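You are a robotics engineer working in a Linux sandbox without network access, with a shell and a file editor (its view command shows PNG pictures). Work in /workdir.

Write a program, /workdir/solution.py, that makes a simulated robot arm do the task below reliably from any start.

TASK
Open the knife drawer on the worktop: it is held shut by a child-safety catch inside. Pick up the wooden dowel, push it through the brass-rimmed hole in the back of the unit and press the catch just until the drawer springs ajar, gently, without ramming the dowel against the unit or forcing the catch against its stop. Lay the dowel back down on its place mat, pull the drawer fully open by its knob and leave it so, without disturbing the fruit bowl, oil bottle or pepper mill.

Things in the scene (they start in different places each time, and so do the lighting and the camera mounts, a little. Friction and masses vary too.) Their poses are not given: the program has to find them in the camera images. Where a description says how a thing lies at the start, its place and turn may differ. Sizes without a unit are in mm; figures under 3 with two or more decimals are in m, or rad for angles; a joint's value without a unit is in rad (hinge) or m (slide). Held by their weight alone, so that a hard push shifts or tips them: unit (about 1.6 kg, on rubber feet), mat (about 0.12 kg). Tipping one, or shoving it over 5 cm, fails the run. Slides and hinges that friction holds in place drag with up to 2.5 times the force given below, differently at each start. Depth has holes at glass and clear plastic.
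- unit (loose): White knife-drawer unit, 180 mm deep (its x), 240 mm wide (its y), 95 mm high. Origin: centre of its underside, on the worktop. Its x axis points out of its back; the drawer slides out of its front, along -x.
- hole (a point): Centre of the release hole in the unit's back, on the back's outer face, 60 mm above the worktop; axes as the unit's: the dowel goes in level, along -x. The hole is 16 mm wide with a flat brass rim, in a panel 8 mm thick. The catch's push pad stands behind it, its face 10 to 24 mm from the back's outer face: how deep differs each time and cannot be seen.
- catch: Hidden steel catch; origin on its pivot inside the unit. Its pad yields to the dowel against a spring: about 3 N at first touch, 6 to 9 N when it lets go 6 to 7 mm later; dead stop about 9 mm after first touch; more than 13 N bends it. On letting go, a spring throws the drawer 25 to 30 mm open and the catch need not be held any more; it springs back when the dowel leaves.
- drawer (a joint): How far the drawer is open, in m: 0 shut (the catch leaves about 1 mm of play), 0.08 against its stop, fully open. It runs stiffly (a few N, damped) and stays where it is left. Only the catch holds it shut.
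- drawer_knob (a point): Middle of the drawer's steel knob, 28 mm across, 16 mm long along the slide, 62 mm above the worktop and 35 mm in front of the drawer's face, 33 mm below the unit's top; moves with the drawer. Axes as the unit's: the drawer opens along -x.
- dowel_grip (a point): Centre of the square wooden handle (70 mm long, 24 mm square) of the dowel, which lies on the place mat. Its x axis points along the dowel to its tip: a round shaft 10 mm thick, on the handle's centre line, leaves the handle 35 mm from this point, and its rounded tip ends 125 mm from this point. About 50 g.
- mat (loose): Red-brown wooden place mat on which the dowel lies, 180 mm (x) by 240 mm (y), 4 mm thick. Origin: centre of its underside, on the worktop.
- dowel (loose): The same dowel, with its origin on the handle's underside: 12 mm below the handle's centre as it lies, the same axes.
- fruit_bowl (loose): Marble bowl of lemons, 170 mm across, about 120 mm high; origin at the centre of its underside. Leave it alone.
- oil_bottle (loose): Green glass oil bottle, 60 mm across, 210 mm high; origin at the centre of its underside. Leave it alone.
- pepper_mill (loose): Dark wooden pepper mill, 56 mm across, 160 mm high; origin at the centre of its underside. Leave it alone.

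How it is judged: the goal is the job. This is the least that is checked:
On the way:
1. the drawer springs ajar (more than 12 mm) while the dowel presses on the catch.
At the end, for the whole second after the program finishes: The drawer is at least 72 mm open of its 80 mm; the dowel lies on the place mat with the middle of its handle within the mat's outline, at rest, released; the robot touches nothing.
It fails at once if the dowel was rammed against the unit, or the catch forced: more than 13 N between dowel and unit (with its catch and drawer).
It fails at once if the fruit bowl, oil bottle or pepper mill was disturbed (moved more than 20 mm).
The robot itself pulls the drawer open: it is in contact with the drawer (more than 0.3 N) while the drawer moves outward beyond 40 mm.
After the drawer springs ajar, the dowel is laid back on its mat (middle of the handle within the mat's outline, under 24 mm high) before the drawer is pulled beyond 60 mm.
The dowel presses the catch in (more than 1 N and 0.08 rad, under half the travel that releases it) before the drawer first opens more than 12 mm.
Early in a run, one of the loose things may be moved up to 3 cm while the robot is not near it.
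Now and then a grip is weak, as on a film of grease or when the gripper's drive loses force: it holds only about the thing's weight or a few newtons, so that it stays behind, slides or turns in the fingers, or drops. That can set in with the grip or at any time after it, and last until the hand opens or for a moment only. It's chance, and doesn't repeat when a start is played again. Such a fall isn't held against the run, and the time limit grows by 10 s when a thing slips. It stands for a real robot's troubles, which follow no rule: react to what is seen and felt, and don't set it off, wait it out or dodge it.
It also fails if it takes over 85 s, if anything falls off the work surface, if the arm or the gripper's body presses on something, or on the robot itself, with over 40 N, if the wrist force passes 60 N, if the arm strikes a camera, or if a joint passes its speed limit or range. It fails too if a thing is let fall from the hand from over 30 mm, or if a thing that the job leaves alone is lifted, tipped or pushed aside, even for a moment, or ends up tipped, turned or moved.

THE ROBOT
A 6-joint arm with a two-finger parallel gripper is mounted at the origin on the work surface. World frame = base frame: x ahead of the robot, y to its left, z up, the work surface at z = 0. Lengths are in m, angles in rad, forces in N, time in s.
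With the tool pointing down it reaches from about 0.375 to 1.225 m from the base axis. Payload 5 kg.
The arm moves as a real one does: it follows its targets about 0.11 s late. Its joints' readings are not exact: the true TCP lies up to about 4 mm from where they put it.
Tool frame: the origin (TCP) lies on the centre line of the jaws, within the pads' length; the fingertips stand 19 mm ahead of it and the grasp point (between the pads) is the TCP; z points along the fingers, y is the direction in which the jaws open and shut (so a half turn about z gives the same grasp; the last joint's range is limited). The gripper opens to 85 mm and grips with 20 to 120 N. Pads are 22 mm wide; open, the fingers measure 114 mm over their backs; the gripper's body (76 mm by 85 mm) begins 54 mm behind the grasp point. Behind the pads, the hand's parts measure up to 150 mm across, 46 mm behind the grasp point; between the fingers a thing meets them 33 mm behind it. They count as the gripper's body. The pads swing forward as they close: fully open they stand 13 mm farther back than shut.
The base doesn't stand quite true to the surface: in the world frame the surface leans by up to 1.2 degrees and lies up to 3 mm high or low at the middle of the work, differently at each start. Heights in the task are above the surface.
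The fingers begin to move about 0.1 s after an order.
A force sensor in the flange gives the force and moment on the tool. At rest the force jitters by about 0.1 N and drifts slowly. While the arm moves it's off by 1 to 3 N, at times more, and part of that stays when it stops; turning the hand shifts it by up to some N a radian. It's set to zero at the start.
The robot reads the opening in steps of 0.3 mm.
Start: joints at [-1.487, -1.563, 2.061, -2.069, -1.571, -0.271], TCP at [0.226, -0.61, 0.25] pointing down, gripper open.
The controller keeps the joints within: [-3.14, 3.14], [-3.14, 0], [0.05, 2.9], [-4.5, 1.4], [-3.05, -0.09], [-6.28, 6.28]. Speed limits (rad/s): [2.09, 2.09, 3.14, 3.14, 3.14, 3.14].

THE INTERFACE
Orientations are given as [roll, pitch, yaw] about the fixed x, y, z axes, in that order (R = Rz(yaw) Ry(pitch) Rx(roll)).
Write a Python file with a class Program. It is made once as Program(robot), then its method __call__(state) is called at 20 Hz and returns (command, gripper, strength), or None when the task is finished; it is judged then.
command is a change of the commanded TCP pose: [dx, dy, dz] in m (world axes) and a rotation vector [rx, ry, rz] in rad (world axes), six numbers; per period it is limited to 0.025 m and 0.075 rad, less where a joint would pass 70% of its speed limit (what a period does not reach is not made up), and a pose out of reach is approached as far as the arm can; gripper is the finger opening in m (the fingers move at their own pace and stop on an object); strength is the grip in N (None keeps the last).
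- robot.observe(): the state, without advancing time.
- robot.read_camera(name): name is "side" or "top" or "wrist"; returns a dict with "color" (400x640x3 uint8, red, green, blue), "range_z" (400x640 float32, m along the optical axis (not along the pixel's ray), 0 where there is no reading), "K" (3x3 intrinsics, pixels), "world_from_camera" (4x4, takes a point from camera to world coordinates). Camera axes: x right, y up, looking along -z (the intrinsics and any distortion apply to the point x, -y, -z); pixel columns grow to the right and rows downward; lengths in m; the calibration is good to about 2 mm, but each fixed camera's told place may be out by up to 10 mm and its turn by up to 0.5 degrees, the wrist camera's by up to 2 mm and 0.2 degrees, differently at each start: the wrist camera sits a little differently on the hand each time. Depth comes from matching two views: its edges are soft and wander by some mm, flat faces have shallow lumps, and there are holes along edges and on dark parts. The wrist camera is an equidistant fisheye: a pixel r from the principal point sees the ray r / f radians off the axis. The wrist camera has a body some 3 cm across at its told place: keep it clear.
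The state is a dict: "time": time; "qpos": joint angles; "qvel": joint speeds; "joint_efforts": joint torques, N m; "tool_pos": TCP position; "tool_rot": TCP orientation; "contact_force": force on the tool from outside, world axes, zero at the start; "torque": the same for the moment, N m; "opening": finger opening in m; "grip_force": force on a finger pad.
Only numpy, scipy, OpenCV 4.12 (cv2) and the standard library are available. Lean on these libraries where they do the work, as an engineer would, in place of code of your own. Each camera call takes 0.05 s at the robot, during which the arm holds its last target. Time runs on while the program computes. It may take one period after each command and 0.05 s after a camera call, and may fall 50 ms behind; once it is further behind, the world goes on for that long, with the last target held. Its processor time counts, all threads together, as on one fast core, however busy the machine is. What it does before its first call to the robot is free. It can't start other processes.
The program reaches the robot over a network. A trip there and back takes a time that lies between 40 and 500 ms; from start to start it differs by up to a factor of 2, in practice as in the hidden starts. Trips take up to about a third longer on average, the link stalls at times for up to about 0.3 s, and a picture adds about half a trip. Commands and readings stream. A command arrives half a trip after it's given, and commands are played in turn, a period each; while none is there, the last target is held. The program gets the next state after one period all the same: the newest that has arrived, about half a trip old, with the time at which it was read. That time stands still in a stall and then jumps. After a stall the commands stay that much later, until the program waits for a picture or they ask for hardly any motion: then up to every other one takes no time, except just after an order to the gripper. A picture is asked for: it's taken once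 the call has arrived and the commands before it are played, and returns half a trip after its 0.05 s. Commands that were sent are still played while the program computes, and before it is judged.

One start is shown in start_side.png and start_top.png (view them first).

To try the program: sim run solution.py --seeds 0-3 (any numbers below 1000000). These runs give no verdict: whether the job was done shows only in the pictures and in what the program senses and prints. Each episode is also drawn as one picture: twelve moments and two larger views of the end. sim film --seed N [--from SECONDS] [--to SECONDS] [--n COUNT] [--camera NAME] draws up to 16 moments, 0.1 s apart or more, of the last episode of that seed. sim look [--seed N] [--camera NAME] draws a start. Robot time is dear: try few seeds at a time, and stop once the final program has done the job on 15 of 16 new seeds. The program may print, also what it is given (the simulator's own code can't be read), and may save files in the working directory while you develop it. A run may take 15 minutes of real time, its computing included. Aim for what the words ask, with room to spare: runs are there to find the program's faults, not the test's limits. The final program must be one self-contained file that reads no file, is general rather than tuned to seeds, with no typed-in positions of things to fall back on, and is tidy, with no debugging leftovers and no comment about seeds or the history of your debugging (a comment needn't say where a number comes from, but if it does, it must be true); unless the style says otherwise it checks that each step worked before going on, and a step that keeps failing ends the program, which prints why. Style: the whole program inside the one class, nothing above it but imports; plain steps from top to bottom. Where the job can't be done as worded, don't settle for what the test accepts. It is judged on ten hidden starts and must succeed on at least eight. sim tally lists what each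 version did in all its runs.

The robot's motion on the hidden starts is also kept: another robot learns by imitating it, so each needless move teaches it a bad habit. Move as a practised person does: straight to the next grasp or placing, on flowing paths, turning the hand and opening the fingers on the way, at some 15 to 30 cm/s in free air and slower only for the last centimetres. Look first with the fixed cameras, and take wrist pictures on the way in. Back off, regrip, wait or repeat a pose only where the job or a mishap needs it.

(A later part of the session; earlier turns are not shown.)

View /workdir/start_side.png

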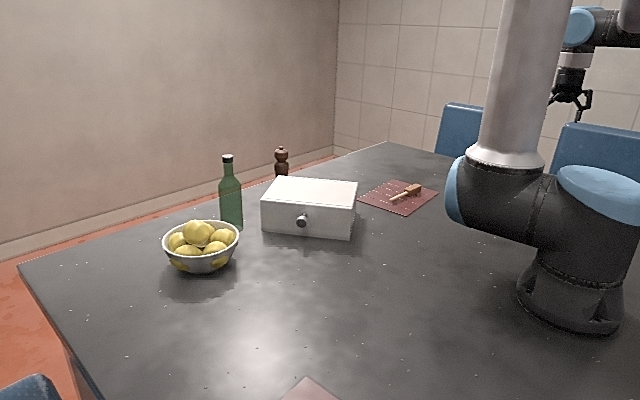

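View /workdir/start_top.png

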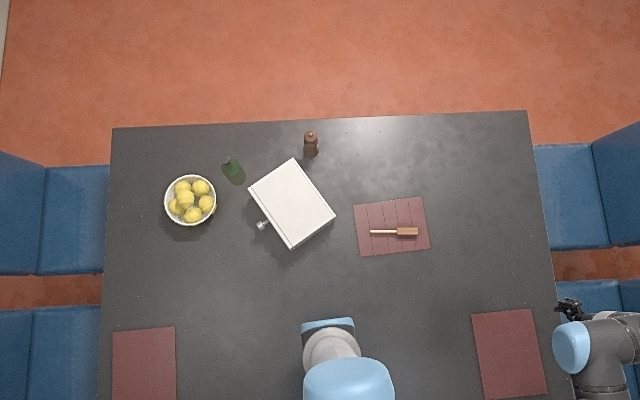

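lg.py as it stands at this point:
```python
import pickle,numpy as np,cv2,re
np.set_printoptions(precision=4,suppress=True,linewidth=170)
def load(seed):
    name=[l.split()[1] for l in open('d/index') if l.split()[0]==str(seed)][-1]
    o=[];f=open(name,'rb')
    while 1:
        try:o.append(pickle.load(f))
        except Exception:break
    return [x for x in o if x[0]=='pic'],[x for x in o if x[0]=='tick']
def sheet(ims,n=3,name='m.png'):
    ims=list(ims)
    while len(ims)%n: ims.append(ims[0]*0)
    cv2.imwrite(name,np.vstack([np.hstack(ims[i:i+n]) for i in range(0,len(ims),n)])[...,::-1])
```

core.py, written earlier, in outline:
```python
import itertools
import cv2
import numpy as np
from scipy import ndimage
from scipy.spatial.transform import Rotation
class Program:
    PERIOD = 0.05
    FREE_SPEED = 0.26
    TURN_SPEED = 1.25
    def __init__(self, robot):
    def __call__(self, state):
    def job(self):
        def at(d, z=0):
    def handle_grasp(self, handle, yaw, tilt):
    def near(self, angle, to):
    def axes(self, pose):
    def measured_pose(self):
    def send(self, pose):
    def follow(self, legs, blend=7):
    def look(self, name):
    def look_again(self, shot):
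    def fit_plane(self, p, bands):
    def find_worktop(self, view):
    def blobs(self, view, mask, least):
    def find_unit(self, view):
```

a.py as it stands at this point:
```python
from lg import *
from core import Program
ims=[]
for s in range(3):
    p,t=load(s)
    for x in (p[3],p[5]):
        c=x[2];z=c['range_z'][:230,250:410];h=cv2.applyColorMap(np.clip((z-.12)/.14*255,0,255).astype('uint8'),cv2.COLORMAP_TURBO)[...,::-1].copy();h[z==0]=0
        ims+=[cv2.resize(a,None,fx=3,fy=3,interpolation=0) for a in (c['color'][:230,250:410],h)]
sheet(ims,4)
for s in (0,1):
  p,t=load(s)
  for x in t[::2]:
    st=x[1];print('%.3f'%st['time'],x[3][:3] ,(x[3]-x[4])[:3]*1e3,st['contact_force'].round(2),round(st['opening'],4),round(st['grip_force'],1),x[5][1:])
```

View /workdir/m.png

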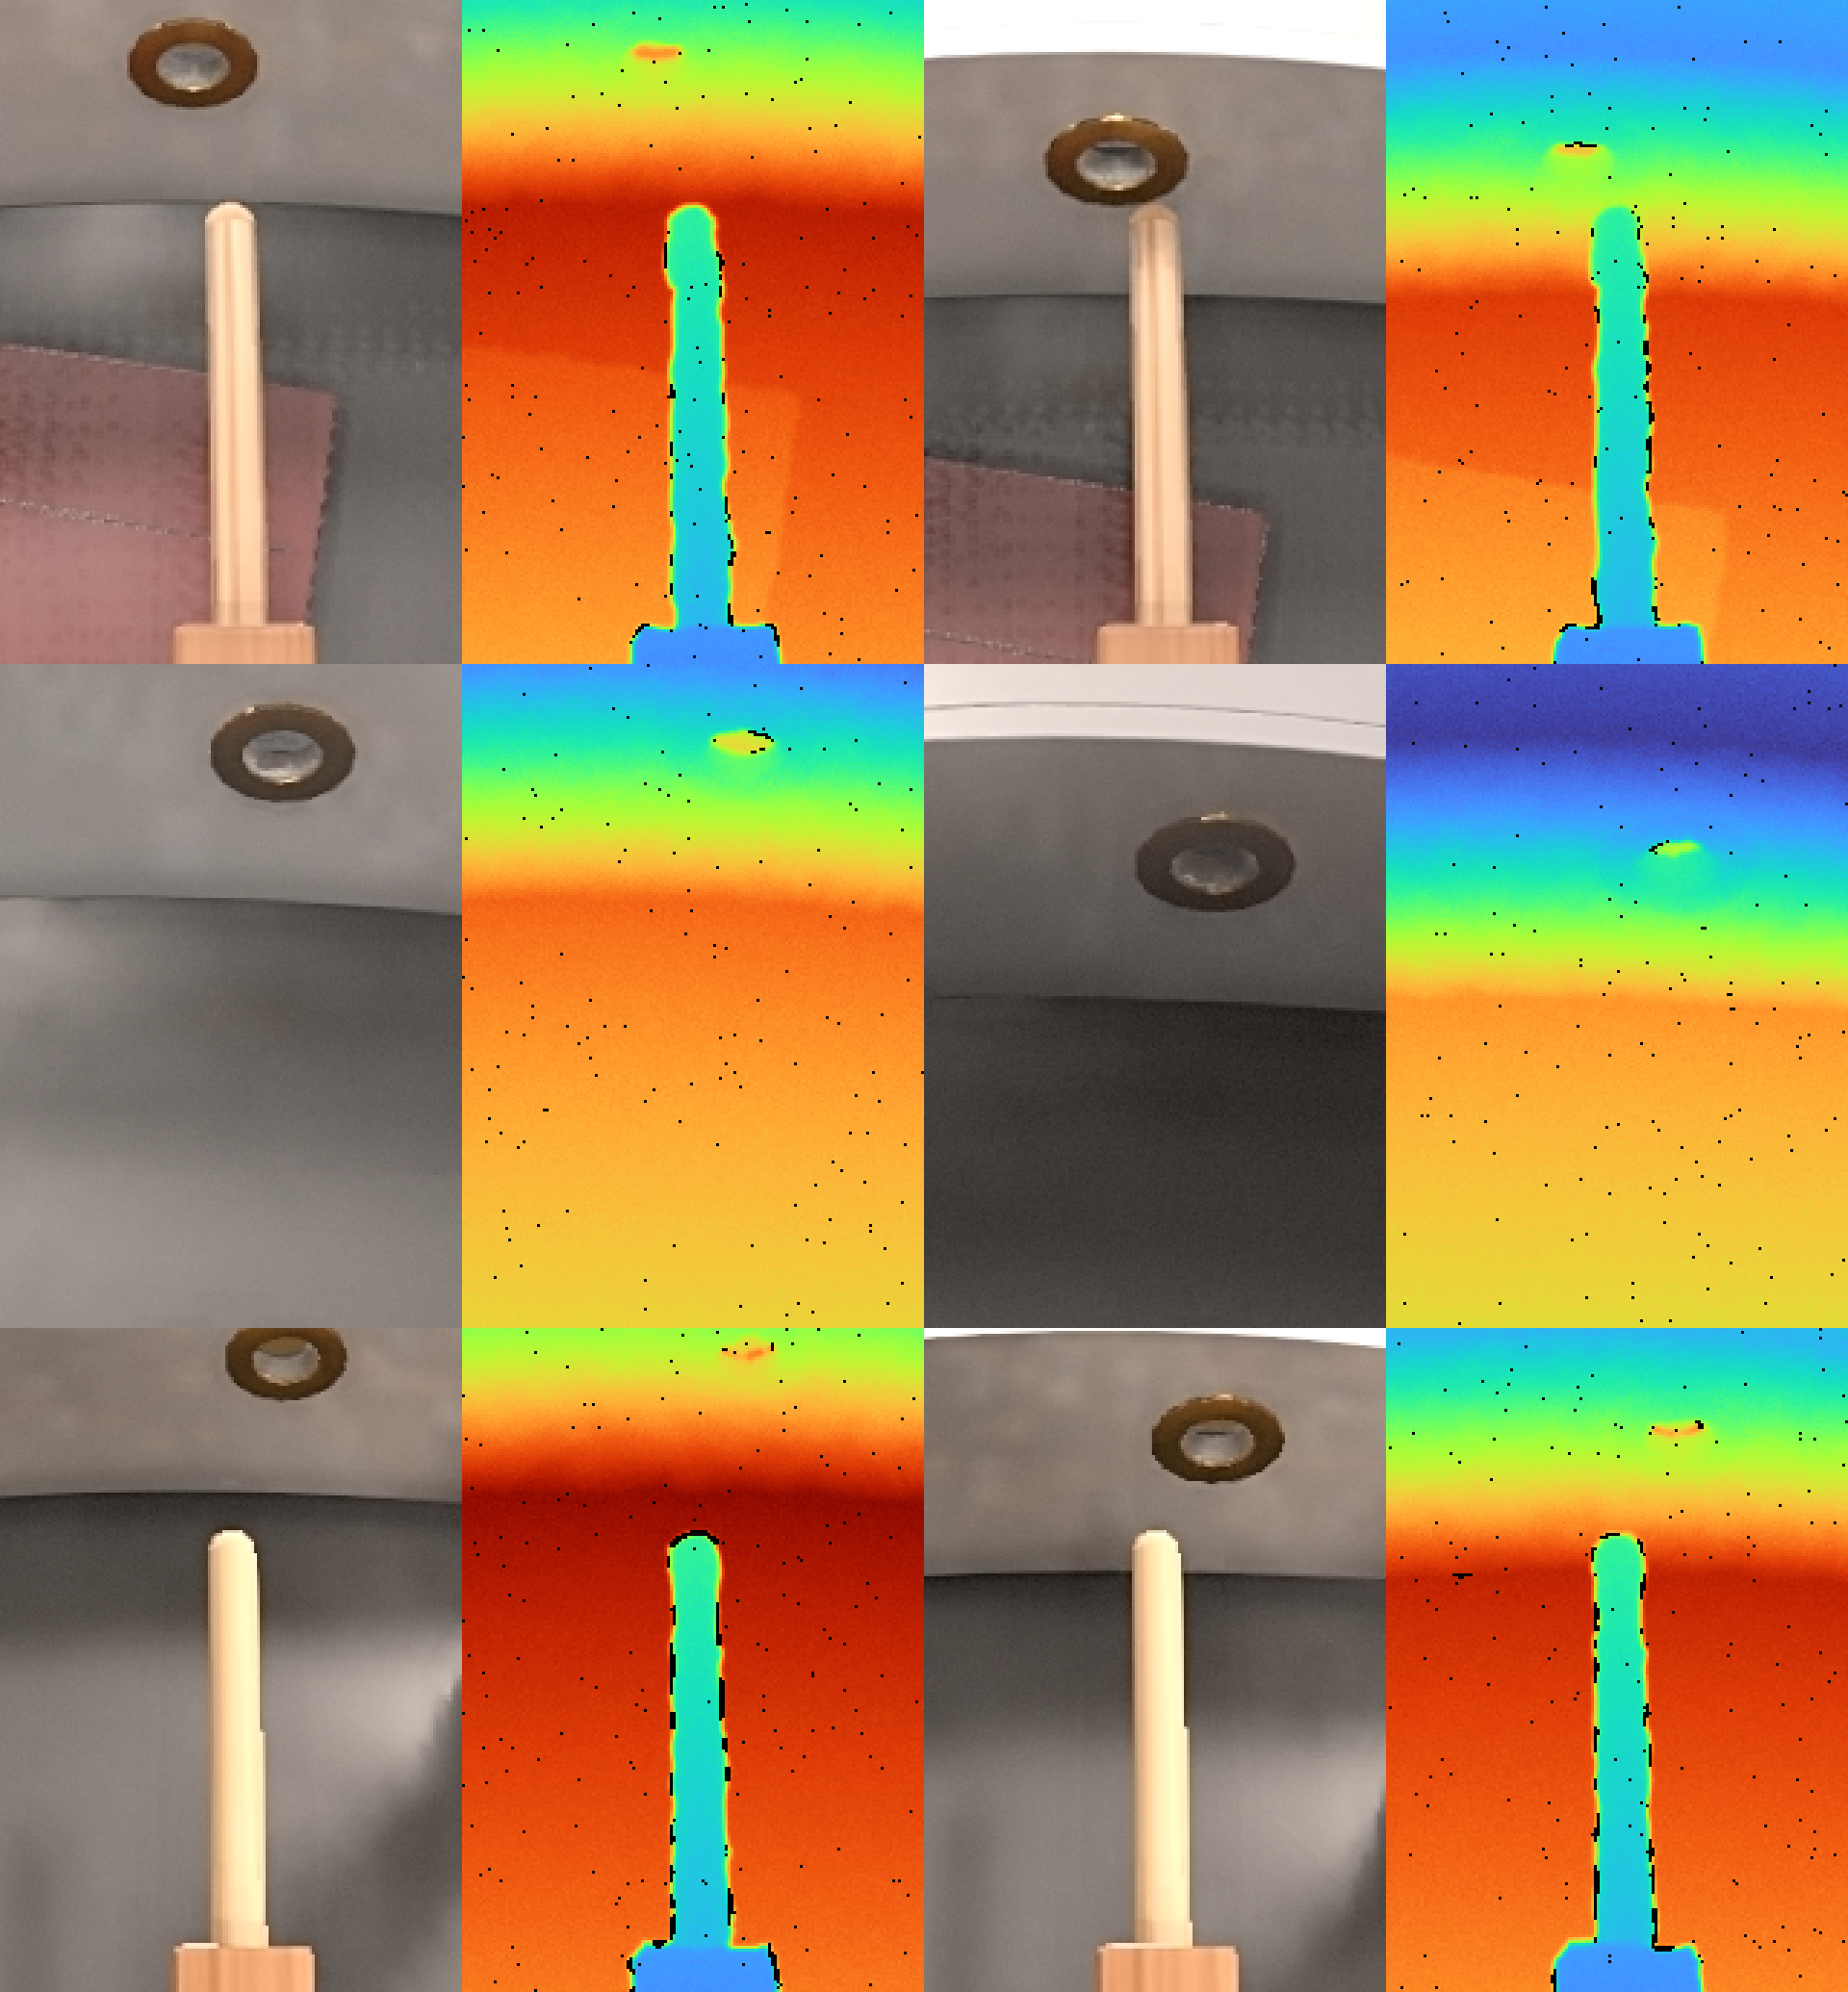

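```bash
cd /workdir; cat > a.py <<'E'
from lg import *
from core import Program
import time
class Rb:
    def read_camera(s,n): return dict(s.c)
ims=[]
for s in range(3):
    p,t=load(s)
    for x in p[3:6]:
        r=Rb();r.c=x[2];g=Program(r);g.__dict__.update({k:v for k,v in x[4].items()});v=g.look('wrist')
        T=v['world_from_camera'];eye=(T[:3,3]-g.origin)@g.level;Rc=g.level.T@T[:3,:3]
        P=v['points'];c,sn=np.cos(g.unit_yaw),np.sin(g.unit_yaw);U=np.array([[c,-sn,0],[sn,c,0],[0,0,1]])
        Q=(P-g.unit)@U
        fl=g.fit_plane(Q[(abs(Q[...,2])<.025)&(Q[...,0]>.12)&(Q[...,0]<.3)&(abs(Q[...,1])<.2)][::5],(.01,.003,.002))
        q=Q[(abs(Q[...,0]-.09)<.055)&(abs(Q[...,1])<.08)&(abs(Q[...,2]-.05)<.025)]
        w=g.fit_plane(q[:,[1,2,0]],(.015,.005,.002,.0015))
        off=Q[...,0]-Q[...,1]*w[0]-Q[...,2]*w[1]-w[2]
        face=Q[(abs(off)<.002)&(abs(Q[...,2]-.05)<.02)]
        Y,Z=np.meshgrid(np.arange(-.1,.1,.0005),np.arange(.1,.02,-.0005))
        G=np.dstack([Y*w[0]+Z*w[1]+w[2],Y,Z])
        C=(G@U.T+g.unit-eye)@Rc;rr=np.hypot(C[...,0],C[...,1]);th=np.arctan2(rr,-C[...,2]);K=v['K']
        u=(K[0,2]+K[0,0]*th*C[...,0]/rr).astype('f4');vv=(K[1,2]-K[0,0]*th*C[...,1]/rr).astype('f4')
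        im=cv2.remap(v['color'],u,vv,1);f=im.astype('f4');ch=(f[...,0]-f[...,2])/(f[...,0]+f[...,2]+1)
        best=None
        for ro in np.arange(13,15.6,.25):
            a=np.hypot(*np.mgrid[-36:37,-36:37])*.5;tm=(np.clip(a-8+.5,0,1)*np.clip(ro-a+.5,0,1)).astype('f4')
            m=cv2.matchTemplate(ch,tm,cv2.TM_CCOEFF_NORMED);_,mx,_,loc=cv2.minMaxLoc(m)
            if best is None or mx>best[0]:best=(mx,ro,G[loc[1]+36,loc[0]+36])
        h=best[2];top=np.median(Q[(off<-.008)&(Q[...,2]>.07)&(abs(Q[...,1])<.08)][:,2])
        print(s,'floor',fl,'face',w,'ends',np.percentile(face[:,1],[.3,99.7]),'hole',round(best[0],2),best[1],h,'h above floor %.4f below top %.4f'%(h[2]-fl@[h[0],h[1],1],top-h[2]))
        ims.append(im)
        A=g.axes(g.pose);L=(P-g.pose[:3])@A;d=np.linalg.norm(L,axis=-1)
        m=(abs(L[...,1])<.011)&(d>.055)&(d<.15)&(L[...,0]>0)&(off>.005)&(P[...,2]>.035)
        e=cv2.erode(cv2.morphologyEx(m.astype('u1'),cv2.MORPH_CLOSE,np.ones((3,3))),np.ones((5,5)))>0
        pts=L[e&m]
        if len(pts)>100:
            l=cv2.fitLine(pts.astype('f4'),cv2.DIST_HUBER,.001,.0001,.0001).ravel();ax=l[:3]*np.sign(l[0]);c0=l[3:]
            n=c0-(eye-g.pose[:3])@A;n-=ax*(n@ax);c0=c0+n/np.linalg.norm(n)*.0045
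            rel=L[m]-c0;al=rel@ax;k=np.linalg.norm(np.cross(rel,ax),axis=1)<.007
            tip=c0+ax*np.percentile(al[k],99.8);print('      tip',tip,ax,'world',A@ax,(A@tip),len(pts))
sheet(ims,3)
ims2=[load(s)[0][-1][2]['color'] for s in range(3)]
a=cv2.imread('m.png');b=np.hstack(ims2)[...,::-1];cv2.imwrite('m.png',np.vstack([cv2.resize(a,(1920,768)),b]))
E
python3 a.py
```

View /workdir/m.png

```text
0 floor [ 0.0044 -0.0182 -0.0018] face [0.0031 0.0026 0.1032] ends [-0.1255  0.1108] hole 0.94 15.5 [ 0.1033 -0.007   0.0575] h above floor 0.0587 below top nan
      tip [0.0813 0.0005 0.0762] [ 0.4446 -0.0084  0.8957] world [-0.2382  0.7843 -0.5729] [-0.0298  0.1037 -0.0278] 5590
0 floor [ 0.0062 -0.0177 -0.0023] face [0.0027 0.0049 0.103 ] ends [-0.1256  0.1109] hole 0.94 15.5 [ 0.1033 -0.0075  0.057 ] h above floor 0.0586 below top 0.0357
      tip [0.0806 0.0009 0.08  ] [ 0.4458 -0.0051  0.8951] world [-0.2353  0.7859 -0.5718] [-0.0298  0.1049 -0.0315] 5507
0 floor [ 0.0082 -0.0168 -0.0029] face [0.0016 0.0059 0.103 ] ends [-0.1256  0.111 ] hole 0.92 15.5 [ 0.1033 -0.0075  0.057 ] h above floor 0.0589 below top 0.0359
      tip [0.0805 0.0008 0.08  ] [ 0.4459 -0.0064  0.8951] world [-0.2365  0.7856 -0.5717] [-0.0299  0.1048 -0.0316] 5576
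1 floor [ 0.0025 -0.0041  0.0122] face [ 0.0238 -0.0007  0.1251] ends [-0.1057  0.1297] hole 0.9 15.5 [0.1253 0.012  0.072 ] h above floor 0.0596 below top -0.0008
      tip [ 0.0169  0.0121 -0.0868] [ 0.2225  0.4238 -0.878 ] world [0.479  0.0335 0.8772] [ 0.0244 -0.0163  0.0842] 5734
1 floor [ 0.0024 -0.0043  0.012 ] face [0.0245 0.0023 0.1249] ends [-0.106  0.13 ] hole 0.79 15.5 [0.1253 0.012  0.073 ] h above floor 0.0608 below top 0.0341
      tip [ 0.0154  0.0129 -0.0843] [ 0.2618  0.4753 -0.84  ] world [0.4946 0.1055 0.8627] [ 0.0252 -0.016   0.0813] 5512
1 floor [ 0.0027 -0.0043  0.0118] face [0.0248 0.0013 0.1249] ends [-0.1061  0.1292] hole 0.84 15.5 [0.1253 0.012  0.0715] h above floor 0.0594 below top 0.0357
      tip [ 0.0147  0.0129 -0.085 ] [ 0.269   0.4596 -0.8464] world [0.4796 0.0999 0.8718] [ 0.0257 -0.0168  0.0816] 5406
2 floor [-0.0063 -0.004  -0.0054] face [-0.007   0.0144  0.0843] ends [-0.1004  0.132 ] hole 0.86 15.0 [0.0849 0.017  0.0525] h above floor 0.0585 below top nan
      tip [0.0757 0.0008 0.0669] [0.4403 0.0002 0.8979] world [-0.5443  0.6091 -0.5769] [-0.0651  0.074  -0.0224] 5155
2 floor [-0.0061 -0.0042 -0.0057] face [-0.0059  0.0097  0.0844] ends [-0.1015  0.1336] hole 0.93 15.5 [0.0848 0.017  0.053 ] h above floor 0.0593 below top nan
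      tip [0.0781 0.0011 0.0772] [0.4443 0.0009 0.8959] world [-0.5456  0.6114 -0.5732] [-0.0696  0.0794 -0.0303] 5237
2 floor [-0.0062 -0.0043 -0.0058] face [-0.0079  0.0054  0.0846] ends [-0.1013  0.1345] hole 0.94 15.5 [0.0847 0.0165 0.053 ] h above floor 0.0594 below top 0.0356
      tip [0.0769 0.001  0.0758] [ 0.445  -0.0005  0.8955] world [-0.5469  0.6108 -0.5726] [-0.0685  0.0781 -0.0297] 5281
numpy/_core/fromnumeric.py:3860: RuntimeWarning: Mean of empty slice.
  return _methods._mean(a, axis=axis, dtype=dtype,
numpy/_core/_methods.py:144: RuntimeWarning: invalid value encountered in scalar divide
  ret = ret.dtype.type(ret / rcount)
```

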